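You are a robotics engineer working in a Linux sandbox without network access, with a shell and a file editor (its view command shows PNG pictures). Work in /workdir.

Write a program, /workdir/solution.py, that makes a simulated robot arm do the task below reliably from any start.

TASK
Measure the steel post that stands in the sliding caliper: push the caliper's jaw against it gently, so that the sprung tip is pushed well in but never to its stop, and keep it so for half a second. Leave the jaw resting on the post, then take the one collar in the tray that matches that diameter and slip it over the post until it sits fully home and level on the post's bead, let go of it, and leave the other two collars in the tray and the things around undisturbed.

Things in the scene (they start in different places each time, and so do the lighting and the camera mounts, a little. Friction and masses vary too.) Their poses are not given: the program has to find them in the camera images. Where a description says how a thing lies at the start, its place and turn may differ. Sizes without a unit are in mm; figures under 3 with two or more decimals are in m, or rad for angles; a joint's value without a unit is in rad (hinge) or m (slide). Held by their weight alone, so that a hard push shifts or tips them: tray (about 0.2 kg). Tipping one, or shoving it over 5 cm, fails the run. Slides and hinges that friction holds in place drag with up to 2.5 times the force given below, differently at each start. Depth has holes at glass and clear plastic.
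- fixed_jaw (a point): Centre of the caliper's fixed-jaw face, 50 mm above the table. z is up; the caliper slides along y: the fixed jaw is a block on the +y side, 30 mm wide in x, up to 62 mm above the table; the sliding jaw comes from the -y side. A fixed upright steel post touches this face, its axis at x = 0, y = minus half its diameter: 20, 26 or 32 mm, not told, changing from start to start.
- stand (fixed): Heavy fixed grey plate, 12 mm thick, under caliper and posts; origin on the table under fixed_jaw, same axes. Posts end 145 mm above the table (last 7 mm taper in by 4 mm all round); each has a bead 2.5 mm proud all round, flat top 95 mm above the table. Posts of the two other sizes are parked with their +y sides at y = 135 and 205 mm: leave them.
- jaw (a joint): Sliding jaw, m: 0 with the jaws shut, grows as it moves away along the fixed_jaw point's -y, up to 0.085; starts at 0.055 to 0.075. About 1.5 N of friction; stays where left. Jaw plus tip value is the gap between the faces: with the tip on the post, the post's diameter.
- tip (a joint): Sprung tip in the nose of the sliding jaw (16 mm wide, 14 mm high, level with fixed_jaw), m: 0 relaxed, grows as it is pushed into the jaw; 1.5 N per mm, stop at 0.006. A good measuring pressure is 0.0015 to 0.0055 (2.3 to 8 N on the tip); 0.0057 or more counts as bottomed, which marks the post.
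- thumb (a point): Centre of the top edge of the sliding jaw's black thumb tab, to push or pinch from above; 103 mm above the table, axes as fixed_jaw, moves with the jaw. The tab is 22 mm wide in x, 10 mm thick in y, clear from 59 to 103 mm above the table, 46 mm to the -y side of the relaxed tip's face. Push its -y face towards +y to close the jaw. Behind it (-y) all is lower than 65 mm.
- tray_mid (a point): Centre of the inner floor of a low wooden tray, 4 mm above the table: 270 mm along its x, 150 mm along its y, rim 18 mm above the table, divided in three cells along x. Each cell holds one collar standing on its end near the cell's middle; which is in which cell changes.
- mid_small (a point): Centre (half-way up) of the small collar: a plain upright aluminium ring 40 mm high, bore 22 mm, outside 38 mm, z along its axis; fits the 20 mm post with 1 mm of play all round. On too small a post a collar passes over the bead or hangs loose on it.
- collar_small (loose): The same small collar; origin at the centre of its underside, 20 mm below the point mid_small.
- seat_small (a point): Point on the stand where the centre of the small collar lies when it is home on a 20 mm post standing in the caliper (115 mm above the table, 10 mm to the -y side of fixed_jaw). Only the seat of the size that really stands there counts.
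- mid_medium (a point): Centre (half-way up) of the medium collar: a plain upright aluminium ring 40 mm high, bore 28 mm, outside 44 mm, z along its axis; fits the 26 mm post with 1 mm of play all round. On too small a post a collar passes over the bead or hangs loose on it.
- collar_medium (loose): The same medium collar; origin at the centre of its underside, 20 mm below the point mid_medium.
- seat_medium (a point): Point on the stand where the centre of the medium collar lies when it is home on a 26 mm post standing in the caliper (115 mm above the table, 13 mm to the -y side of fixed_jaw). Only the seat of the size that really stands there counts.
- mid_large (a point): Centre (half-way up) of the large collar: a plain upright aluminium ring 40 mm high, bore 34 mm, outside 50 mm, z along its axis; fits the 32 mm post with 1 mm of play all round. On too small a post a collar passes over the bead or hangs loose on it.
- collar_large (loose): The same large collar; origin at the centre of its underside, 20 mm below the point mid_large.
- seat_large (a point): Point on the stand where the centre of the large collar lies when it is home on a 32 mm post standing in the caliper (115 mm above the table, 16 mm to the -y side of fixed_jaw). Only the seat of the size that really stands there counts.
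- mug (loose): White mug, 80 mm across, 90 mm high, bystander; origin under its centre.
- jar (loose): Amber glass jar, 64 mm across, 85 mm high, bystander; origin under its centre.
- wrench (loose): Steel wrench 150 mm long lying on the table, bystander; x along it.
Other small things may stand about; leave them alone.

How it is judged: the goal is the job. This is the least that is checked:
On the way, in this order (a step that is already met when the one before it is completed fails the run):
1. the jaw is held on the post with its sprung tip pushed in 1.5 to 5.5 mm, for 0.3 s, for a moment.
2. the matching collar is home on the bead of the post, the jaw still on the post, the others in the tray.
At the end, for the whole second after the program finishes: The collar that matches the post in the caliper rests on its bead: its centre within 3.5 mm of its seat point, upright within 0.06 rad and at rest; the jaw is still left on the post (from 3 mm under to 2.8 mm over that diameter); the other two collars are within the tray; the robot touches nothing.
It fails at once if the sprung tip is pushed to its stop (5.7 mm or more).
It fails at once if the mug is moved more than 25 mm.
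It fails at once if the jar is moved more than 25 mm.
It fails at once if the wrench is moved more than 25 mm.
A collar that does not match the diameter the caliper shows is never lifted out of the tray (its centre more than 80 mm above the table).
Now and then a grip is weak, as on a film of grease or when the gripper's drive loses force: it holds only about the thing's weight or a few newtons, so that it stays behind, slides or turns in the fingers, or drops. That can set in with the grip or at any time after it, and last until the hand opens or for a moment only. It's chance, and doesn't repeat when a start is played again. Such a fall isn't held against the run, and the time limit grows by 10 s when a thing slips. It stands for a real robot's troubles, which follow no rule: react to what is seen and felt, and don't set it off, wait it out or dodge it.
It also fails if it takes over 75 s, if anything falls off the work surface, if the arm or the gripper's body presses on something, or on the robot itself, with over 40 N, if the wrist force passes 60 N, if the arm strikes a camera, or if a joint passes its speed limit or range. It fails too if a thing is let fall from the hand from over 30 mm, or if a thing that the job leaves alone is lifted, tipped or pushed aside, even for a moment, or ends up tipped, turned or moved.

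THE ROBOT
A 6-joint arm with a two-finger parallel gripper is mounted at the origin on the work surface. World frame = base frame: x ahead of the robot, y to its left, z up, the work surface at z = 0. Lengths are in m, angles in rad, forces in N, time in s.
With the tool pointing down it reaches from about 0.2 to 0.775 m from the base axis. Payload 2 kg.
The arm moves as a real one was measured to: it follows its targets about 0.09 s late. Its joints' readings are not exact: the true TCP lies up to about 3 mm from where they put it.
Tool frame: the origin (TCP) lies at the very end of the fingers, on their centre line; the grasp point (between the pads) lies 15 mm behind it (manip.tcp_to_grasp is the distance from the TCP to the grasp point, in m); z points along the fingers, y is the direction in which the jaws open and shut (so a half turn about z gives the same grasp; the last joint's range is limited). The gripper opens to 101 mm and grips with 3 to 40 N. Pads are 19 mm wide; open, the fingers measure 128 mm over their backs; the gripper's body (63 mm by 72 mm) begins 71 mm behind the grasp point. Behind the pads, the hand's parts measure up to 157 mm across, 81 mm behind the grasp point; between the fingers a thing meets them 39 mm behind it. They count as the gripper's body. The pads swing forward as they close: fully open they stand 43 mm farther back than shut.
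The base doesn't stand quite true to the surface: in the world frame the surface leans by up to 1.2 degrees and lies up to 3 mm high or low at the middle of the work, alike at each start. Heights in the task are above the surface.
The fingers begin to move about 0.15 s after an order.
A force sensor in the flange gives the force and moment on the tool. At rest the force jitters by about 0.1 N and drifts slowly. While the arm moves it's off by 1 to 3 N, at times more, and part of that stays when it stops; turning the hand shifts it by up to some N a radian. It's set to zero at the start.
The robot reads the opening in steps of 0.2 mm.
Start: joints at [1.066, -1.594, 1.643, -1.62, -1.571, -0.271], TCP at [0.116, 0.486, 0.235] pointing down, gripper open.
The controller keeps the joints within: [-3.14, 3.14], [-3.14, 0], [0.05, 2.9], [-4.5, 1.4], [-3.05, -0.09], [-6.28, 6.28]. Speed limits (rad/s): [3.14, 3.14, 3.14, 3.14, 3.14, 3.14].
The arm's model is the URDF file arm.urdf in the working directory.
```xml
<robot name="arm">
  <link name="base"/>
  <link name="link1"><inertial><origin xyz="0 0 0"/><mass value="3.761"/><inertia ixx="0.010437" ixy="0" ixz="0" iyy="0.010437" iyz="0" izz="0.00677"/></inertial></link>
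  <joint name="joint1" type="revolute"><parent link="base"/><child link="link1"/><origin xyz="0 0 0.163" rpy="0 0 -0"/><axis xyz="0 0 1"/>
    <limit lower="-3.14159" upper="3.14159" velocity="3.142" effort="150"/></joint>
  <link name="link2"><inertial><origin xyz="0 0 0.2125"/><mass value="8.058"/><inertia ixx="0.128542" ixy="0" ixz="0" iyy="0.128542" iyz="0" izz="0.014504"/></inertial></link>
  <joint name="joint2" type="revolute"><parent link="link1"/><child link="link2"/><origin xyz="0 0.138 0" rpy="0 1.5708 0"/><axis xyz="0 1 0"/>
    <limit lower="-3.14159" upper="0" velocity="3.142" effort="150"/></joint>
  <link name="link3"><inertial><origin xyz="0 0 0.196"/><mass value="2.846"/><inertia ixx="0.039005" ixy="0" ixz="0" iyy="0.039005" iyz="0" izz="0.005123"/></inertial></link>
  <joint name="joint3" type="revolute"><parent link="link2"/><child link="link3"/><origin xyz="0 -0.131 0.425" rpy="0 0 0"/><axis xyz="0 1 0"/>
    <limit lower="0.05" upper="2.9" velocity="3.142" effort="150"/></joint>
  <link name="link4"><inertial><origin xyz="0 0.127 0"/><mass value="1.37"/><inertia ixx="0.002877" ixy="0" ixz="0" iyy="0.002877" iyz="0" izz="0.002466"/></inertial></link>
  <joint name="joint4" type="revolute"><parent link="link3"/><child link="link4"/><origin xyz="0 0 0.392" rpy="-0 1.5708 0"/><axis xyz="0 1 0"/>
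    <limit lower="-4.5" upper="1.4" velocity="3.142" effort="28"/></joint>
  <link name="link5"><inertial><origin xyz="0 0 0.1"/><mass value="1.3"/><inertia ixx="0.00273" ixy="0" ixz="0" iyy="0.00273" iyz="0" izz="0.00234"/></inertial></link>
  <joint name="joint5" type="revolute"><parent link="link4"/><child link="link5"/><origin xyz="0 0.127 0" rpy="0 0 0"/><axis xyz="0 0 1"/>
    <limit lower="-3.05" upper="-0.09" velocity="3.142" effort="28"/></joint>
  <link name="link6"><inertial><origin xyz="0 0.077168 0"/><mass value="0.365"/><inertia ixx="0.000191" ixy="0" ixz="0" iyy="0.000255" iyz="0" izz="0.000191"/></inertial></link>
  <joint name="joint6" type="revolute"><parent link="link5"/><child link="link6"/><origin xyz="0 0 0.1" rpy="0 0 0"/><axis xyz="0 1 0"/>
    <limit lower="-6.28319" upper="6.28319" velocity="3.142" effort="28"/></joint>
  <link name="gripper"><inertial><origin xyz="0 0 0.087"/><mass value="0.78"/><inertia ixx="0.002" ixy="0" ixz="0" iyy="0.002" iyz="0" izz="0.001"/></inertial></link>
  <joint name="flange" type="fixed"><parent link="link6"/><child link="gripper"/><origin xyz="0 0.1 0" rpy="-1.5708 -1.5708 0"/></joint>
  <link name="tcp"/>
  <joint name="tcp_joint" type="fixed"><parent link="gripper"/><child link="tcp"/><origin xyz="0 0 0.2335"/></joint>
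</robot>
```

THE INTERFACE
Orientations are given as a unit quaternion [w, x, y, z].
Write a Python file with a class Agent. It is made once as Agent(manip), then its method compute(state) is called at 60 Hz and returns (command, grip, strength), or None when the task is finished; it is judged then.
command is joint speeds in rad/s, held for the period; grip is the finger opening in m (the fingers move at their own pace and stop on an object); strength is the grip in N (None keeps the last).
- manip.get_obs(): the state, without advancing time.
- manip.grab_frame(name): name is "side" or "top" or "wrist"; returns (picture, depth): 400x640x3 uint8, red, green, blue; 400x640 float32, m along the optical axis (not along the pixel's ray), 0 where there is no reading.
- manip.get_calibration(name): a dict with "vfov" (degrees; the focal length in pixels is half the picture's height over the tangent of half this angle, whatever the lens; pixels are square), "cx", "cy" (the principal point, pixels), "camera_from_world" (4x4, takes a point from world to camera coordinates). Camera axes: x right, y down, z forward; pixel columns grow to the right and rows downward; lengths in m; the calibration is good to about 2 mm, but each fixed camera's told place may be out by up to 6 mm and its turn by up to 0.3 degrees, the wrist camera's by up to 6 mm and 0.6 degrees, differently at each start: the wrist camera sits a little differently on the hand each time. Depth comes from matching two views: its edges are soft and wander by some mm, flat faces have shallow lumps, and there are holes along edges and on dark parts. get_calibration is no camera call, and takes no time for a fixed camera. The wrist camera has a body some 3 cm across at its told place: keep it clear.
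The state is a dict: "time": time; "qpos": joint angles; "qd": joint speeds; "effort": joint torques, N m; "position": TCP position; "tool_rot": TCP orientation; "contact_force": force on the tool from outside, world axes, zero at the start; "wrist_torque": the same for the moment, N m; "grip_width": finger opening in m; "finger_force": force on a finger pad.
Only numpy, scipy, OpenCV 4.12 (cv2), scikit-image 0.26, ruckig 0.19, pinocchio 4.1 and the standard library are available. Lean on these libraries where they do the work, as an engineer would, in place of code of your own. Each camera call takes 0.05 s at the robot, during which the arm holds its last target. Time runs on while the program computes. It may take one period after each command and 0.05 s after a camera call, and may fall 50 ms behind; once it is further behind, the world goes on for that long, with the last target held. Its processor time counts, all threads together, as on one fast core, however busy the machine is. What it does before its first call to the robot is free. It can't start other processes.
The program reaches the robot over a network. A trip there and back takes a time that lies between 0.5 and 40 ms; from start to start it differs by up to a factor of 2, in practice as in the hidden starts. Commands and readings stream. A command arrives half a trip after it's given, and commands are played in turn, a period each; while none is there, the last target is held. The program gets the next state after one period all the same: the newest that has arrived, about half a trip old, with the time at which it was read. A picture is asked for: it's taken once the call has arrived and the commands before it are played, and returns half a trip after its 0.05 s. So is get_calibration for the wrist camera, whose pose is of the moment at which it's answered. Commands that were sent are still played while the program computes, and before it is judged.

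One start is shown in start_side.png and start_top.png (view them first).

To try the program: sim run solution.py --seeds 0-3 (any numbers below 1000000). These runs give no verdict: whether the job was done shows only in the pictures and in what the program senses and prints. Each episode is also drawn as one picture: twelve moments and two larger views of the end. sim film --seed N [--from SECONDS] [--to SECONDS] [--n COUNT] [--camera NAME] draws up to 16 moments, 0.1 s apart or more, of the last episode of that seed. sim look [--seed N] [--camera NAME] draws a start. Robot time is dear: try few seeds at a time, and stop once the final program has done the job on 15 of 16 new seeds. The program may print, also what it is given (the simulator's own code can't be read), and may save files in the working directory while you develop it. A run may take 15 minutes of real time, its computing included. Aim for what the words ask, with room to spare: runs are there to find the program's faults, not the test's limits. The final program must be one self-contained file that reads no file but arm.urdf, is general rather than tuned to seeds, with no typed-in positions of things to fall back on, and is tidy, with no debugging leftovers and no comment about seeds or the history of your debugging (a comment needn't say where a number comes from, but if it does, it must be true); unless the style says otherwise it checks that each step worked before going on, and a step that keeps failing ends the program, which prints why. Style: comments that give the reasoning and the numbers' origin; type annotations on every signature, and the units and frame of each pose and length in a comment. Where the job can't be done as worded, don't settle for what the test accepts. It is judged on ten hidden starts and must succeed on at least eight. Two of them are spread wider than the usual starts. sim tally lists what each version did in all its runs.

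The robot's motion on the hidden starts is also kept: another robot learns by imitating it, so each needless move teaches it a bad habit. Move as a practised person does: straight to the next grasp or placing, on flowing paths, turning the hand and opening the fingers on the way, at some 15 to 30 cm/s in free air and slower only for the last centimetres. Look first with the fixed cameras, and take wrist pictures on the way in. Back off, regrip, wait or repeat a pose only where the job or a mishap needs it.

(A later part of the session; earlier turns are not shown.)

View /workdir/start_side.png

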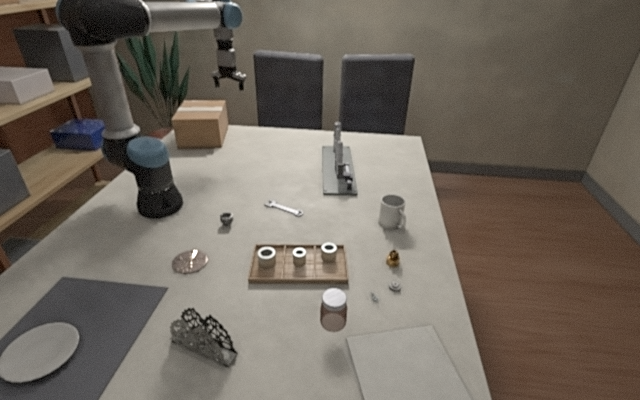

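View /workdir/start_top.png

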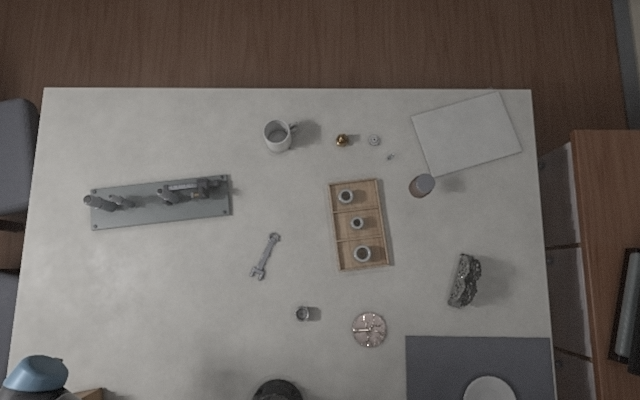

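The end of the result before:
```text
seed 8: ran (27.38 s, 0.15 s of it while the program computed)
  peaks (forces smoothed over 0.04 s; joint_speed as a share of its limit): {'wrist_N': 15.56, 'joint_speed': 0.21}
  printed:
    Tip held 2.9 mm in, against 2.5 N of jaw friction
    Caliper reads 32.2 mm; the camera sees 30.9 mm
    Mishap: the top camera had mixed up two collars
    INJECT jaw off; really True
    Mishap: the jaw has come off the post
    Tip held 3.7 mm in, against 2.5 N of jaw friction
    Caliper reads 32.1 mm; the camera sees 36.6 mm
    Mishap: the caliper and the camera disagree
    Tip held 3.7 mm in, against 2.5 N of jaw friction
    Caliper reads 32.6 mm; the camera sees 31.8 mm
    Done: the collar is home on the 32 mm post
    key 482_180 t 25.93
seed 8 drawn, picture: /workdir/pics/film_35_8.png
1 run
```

```bash
cd /workdir; sim run solution.py --seeds 100-107 | grep -v drawn
```

```text
seed 100: ran (16.67 s)
  peaks (forces smoothed over 0.04 s; joint_speed as a share of its limit): {'wrist_N': 9.53, 'joint_speed': 0.2}
  printed:
    Tip held 3.1 mm in, against 3.2 N of jaw friction
    Caliper reads 25.8 mm; the camera sees 25.6 mm
    Done: the collar is home on the 26 mm post
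seed 101: ran (21.03 s)
  peaks (forces smoothed over 0.04 s; joint_speed as a share of its limit): {'wrist_N': 7.07, 'joint_speed': 0.18}
  printed:
    Tip held 2.8 mm in, against 2.5 N of jaw friction
    Caliper reads 31.4 mm; the camera sees 31.1 mm
    Mishap: the collar slipped out of the fingers
    Done: the collar is home on the 32 mm post
seed 102: ran (18.67 s)
  peaks (forces smoothed over 0.04 s; joint_speed as a share of its limit): {'wrist_N': 9.07, 'joint_speed': 0.23}
  printed:
    Tip held 3.2 mm in, against 2.4 N of jaw friction
    Caliper reads 19.6 mm; the camera sees 19.4 mm
    Done: the collar is home on the 20 mm post
seed 103: ran (17.71 s)
  peaks (forces smoothed over 0.04 s; joint_speed as a share of its limit): {'wrist_N': 10.68, 'joint_speed': 0.2}
  printed:
    Tip held 3.0 mm in, against 2.7 N of jaw friction
    Caliper reads 19.6 mm; the camera sees 18.9 mm
    Done: the collar is home on the 20 mm post
seed 104: ran (16.62 s)
  peaks (forces smoothed over 0.04 s; joint_speed as a share of its limit): {'wrist_N': 6.91, 'joint_speed': 0.19}
  printed:
    Tip held 2.9 mm in, against 1.6 N of jaw friction
    Caliper reads 32.0 mm; the camera sees 32.2 mm
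    Done: the collar is home on the 32 mm post
seed 105: ran (17.12 s)
  peaks (forces smoothed over 0.04 s; joint_speed as a share of its limit): {'wrist_N': 11.35, 'joint_speed': 0.16}
  printed:
    Tip held 3.4 mm in, against 3.4 N of jaw friction
    Caliper reads 25.5 mm; the camera sees 24.5 mm
    Done: the collar is home on the 26 mm post
seed 106: ran (16.97 s)
  peaks (forces smoothed over 0.04 s; joint_speed as a share of its limit): {'wrist_N': 8.04, 'joint_speed': 0.18}
  printed:
    Tip held 2.9 mm in, against 1.3 N of jaw friction
    Caliper reads 31.9 mm; the camera sees 30.9 mm
    Done: the collar is home on the 32 mm post
seed 107: ran (17.39 s)
  peaks (forces smoothed over 0.04 s; joint_speed as a share of its limit): {'wrist_N': 8.79, 'joint_speed': 0.22}
  printed:
    Tip held 2.7 mm in, against 3.0 N of jaw friction
    Caliper reads 19.6 mm; the camera sees 19.3 mm
    Done: the collar is home on the 20 mm post
8 run
```

```bash
cd /workdir; sim run solution.py --seeds 108-115 | grep -v drawn; cat > dev/sheet.py <<'E'
import cv2,glob,numpy as np,sys
r=[]
for s in range(int(sys.argv[1]),int(sys.argv[2])+1):
    im=cv2.imread(sorted(glob.glob(f'/workdir/pics/film_*_{s}.png'))[-1])[675:];a=np.hstack([im[60:330,150:500],im[90:360,680:1150]]);cv2.putText(a,str(s),(5,20),0,.7,(0,0,255),2);r.append(a)
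cv2.imwrite(sys.argv[3],np.vstack([np.hstack(r[i:i+2]) for i in range(0,len(r),2)]))
E
python3 dev/sheet.py 100 107 pics/a.png; python3 dev/sheet.py 108 115 pics/b.png; sim film --seed 101 --from 9.5 --to 14.5 --n 12 --camera wrist
```

View /workdir/pics/a.png

View /workdir/pics/b.png

```text
seed 108: ran (18.58 s)
  peaks (forces smoothed over 0.04 s; joint_speed as a share of its limit): {'wrist_N': 9.03, 'joint_speed': 0.17}
  printed:
    Tip held 2.9 mm in, against 2.8 N of jaw friction
    Caliper reads 19.8 mm; the camera sees 19.1 mm
    Done: the collar is home on the 20 mm post
seed 109: ran (18.43 s)
  peaks (forces smoothed over 0.04 s; joint_speed as a share of its limit): {'wrist_N': 10.33, 'joint_speed': 0.2}
  printed:
    Tip held 2.8 mm in, against 2.9 N of jaw friction
    Caliper reads 19.5 mm; the camera sees 19.4 mm
    Done: the collar is home on the 20 mm post
seed 110: ran (16.92 s)
  peaks (forces smoothed over 0.04 s; joint_speed as a share of its limit): {'wrist_N': 8.72, 'joint_speed': 0.18}
  printed:
    Tip held 2.9 mm in, against 2.9 N of jaw friction
    Caliper reads 31.9 mm; the camera sees 31.8 mm
    Done: the collar is home on the 32 mm post
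seed 111: ran (16.85 s)
  peaks (forces smoothed over 0.04 s; joint_speed as a share of its limit): {'wrist_N': 8.34, 'joint_speed': 0.18}
  printed:
    Tip held 3.0 mm in, against 3.8 N of jaw friction
    Caliper reads 31.9 mm; the camera sees 31.4 mm
    Done: the collar is home on the 32 mm post
seed 112: ran (17.12 s)
  peaks (forces smoothed over 0.04 s; joint_speed as a share of its limit): {'wrist_N': 7.2, 'joint_speed': 0.18}
  printed:
    Tip held 3.1 mm in, against 1.3 N of jaw friction
    Caliper reads 31.8 mm; the camera sees 31.1 mm
    Done: the collar is home on the 32 mm post
seed 113: ran (17.89 s)
  peaks (forces smoothed over 0.04 s; joint_speed as a share of its limit): {'wrist_N': 9.57, 'joint_speed': 0.17}
  printed:
    Tip held 3.1 mm in, against 3.1 N of jaw friction
    Caliper reads 31.7 mm; the camera sees 31.8 mm
    Done: the collar is home on the 32 mm post
seed 114: ran (17.73 s)
  peaks (forces smoothed over 0.04 s; joint_speed as a share of its limit): {'wrist_N': 10.37, 'joint_speed': 0.19}
  printed:
    Tip held 3.2 mm in, against 2.6 N of jaw friction
    Caliper reads 25.8 mm; the camera sees 25.0 mm
    Done: the collar is home on the 26 mm post
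seed 115: ran (18.94 s)
  peaks (forces smoothed over 0.04 s; joint_speed as a share of its limit): {'wrist_N': 9.15, 'joint_speed': 0.17}
  printed:
    Tip held 2.9 mm in, against 3.3 N of jaw friction
    Caliper reads 31.4 mm; the camera sees 32.2 mm
    Done: the collar is home on the 32 mm post
8 run
picture: /workdir/pics/part_0_101.png
```

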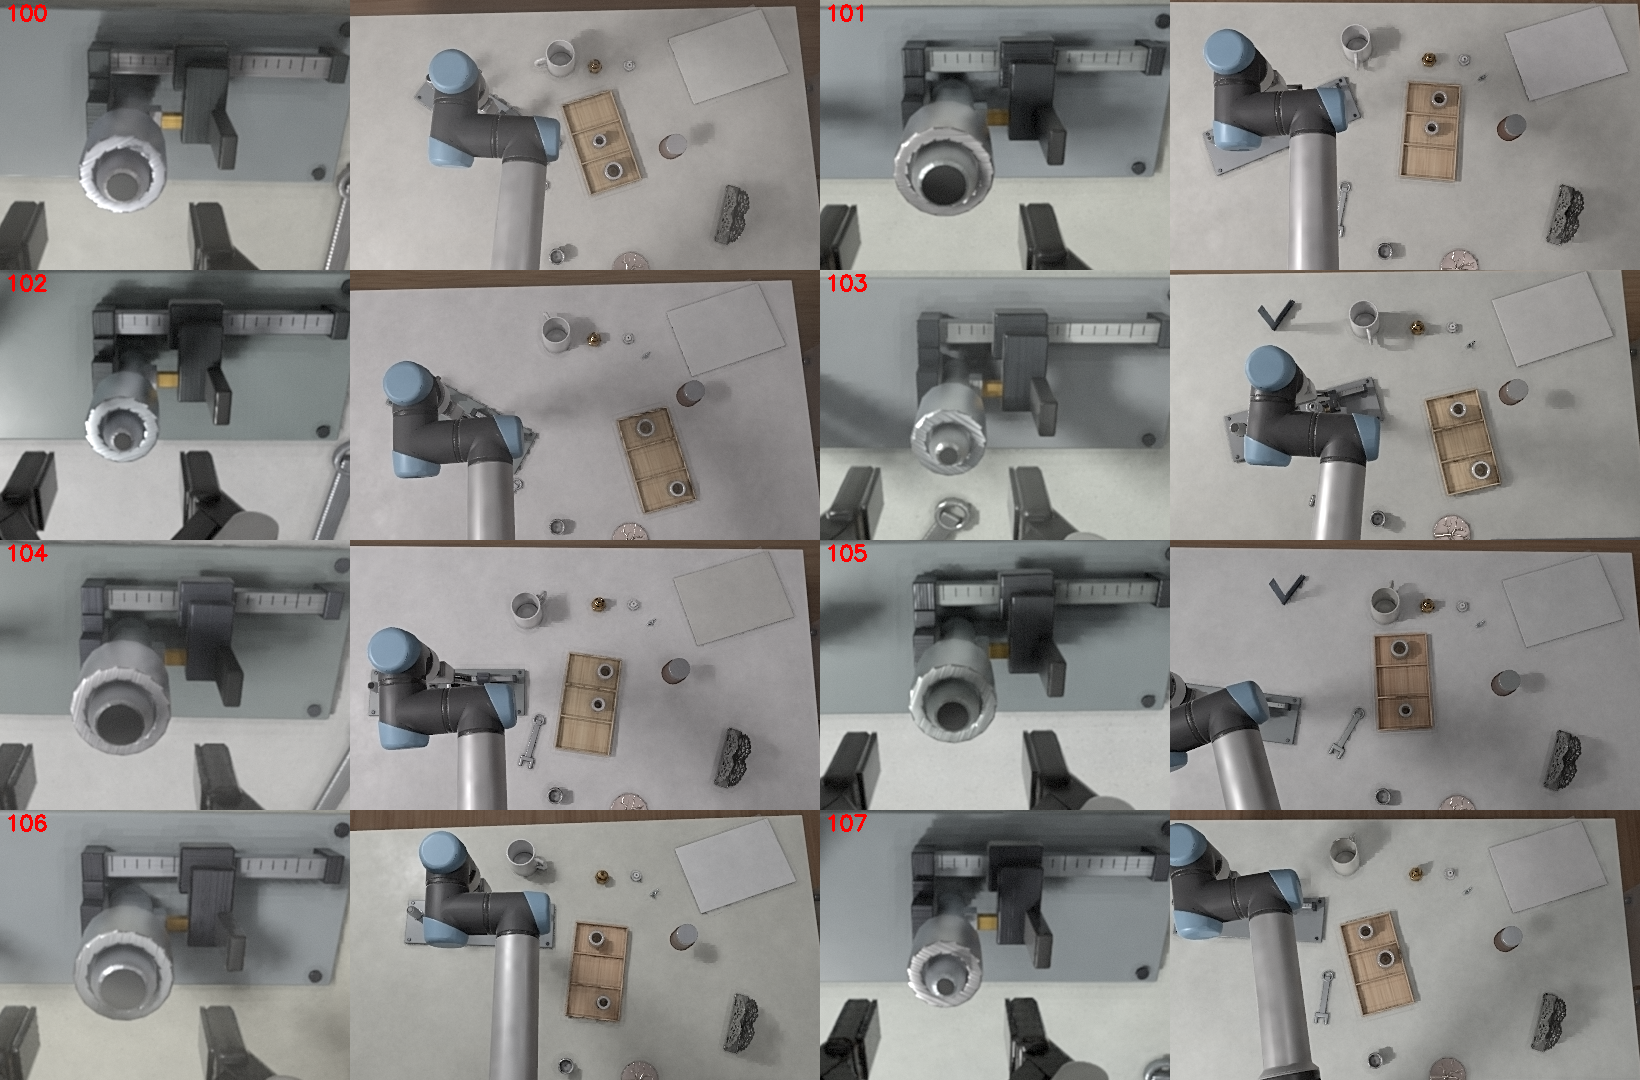

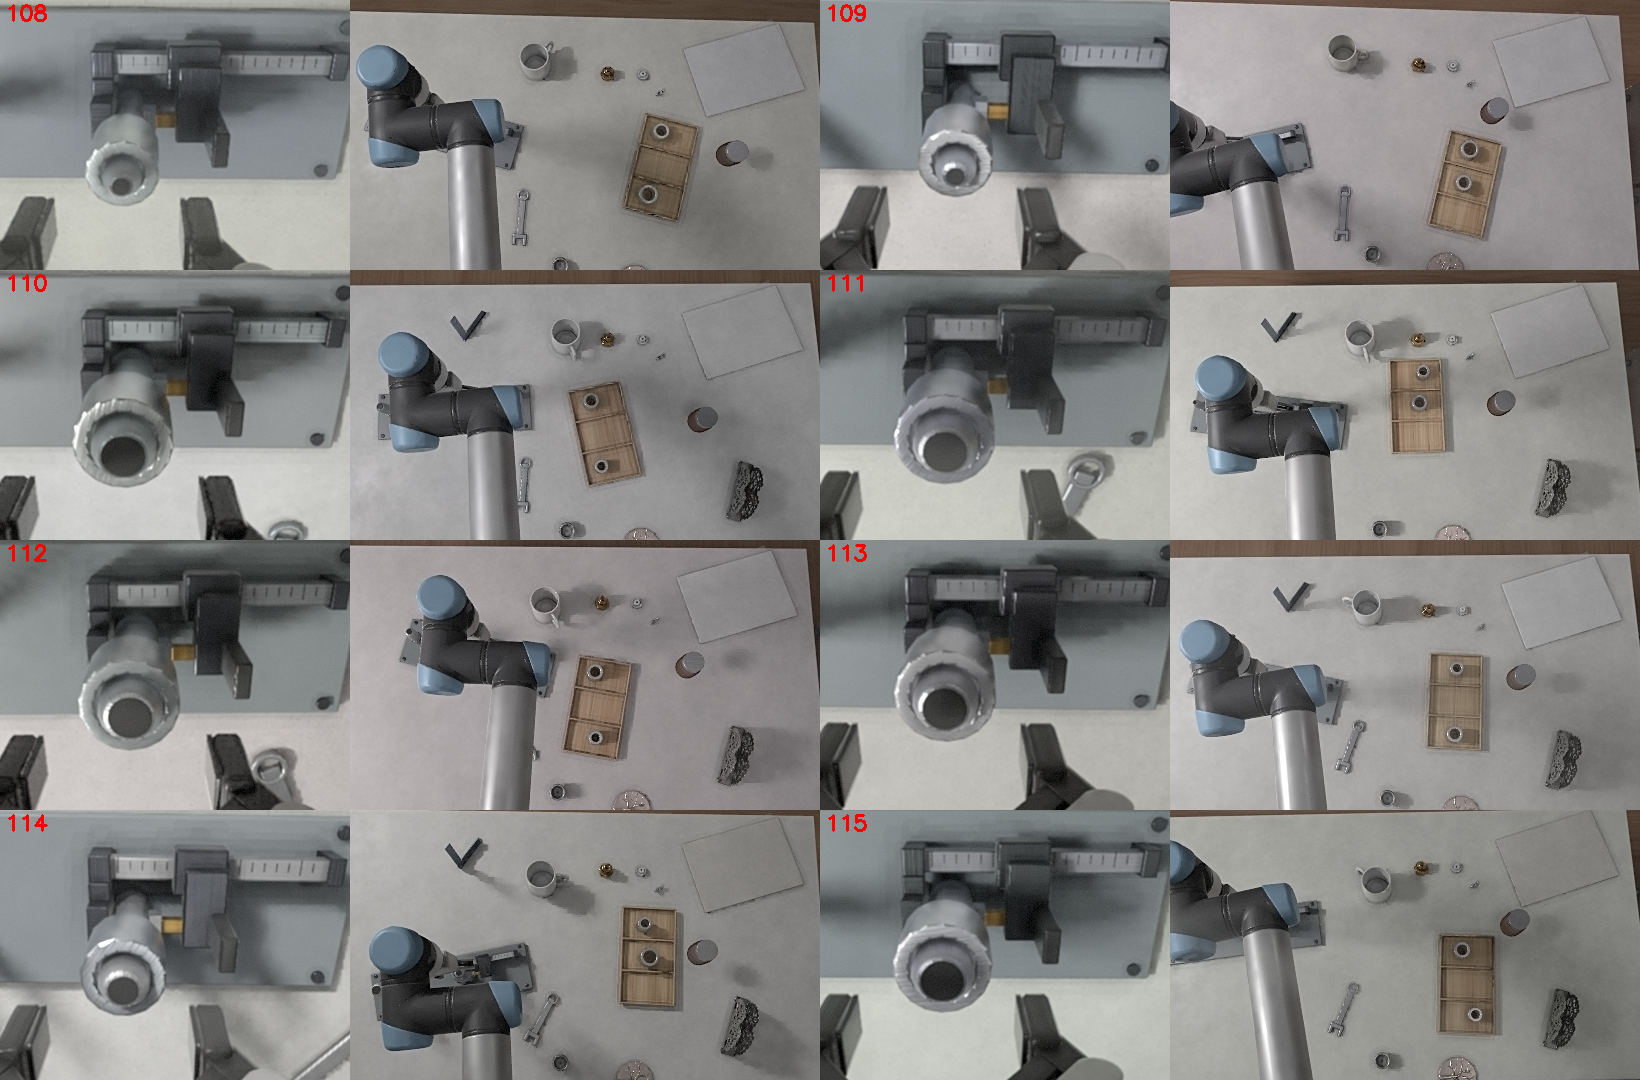

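View /workdir/pics/part_0_101.png

```bash
cd /workdir; sim tally; grep -n -i -E "seed|debug|pickle|open\(" solution.py; rm -rf data __pycache__; ls
```

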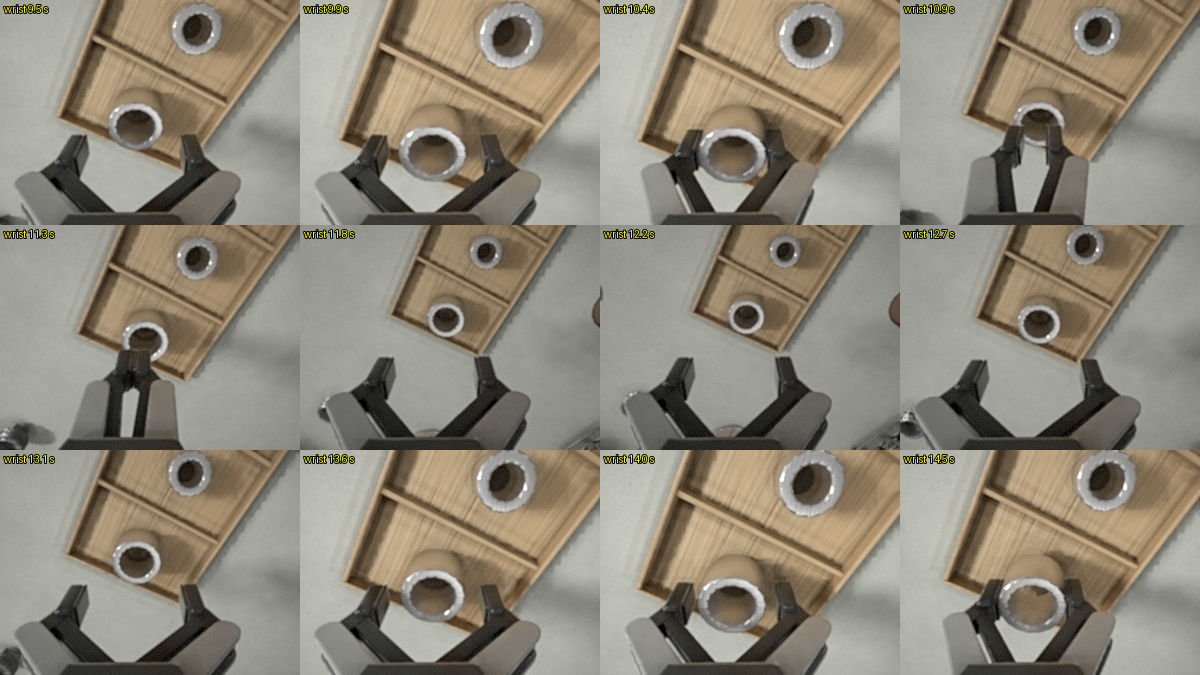

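```text
version 1, dev/probe0.py: 8 runs, on seeds 0-7; peak wrist force 0 N, highest fall 0 mm, largest shift of a thing to be left alone 0 mm
version 2, dev/probe1.py: 1 runs, on seeds 0; peak wrist force 8 N, highest fall 0 mm, largest shift of a thing to be left alone 0 mm
version 3, dev/run.py: 2 runs, on seeds 0-1; peak wrist force 14 N, highest fall 0 mm, largest shift of a thing to be left alone 0 mm
version 4, dev/run.py: 8 runs, on seeds 2-9; peak wrist force 11 N, highest fall 0 mm, largest shift of a thing to be left alone 0 mm
version 5, dev/run.py: 4 runs, on seeds 0-3; peak wrist force 11 N, highest fall 108 mm, largest shift of a thing to be left alone 0 mm
version 6, dev/run.py: 4 runs, on seeds 0-1,4-5; peak wrist force 10 N, highest fall 106 mm, largest shift of a thing to be left alone 0 mm
version 7, dev/run.py: 5 runs, on seeds 2-4,6-7; peak wrist force 10 N, highest fall 0 mm, largest shift of a thing to be left alone 0 mm
version 8, dev/run.py: 2 runs, on seeds 0,5; peak wrist force 11 N, highest fall 95 mm, largest shift of a thing to be left alone 0 mm
version 9, dev/run.py: 1 runs, on seeds 8; peak wrist force 16 N, highest fall 0 mm, largest shift of a thing to be left alone 0 mm
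version 10, solution.py as it stands: 16 runs, on seeds 100-115; peak wrist force 11 N, highest fall 0 mm, largest shift of a thing to be left alone 0 mm
arm.urdf
dev
pics
solution.py
start_side.png
start_top.png
```

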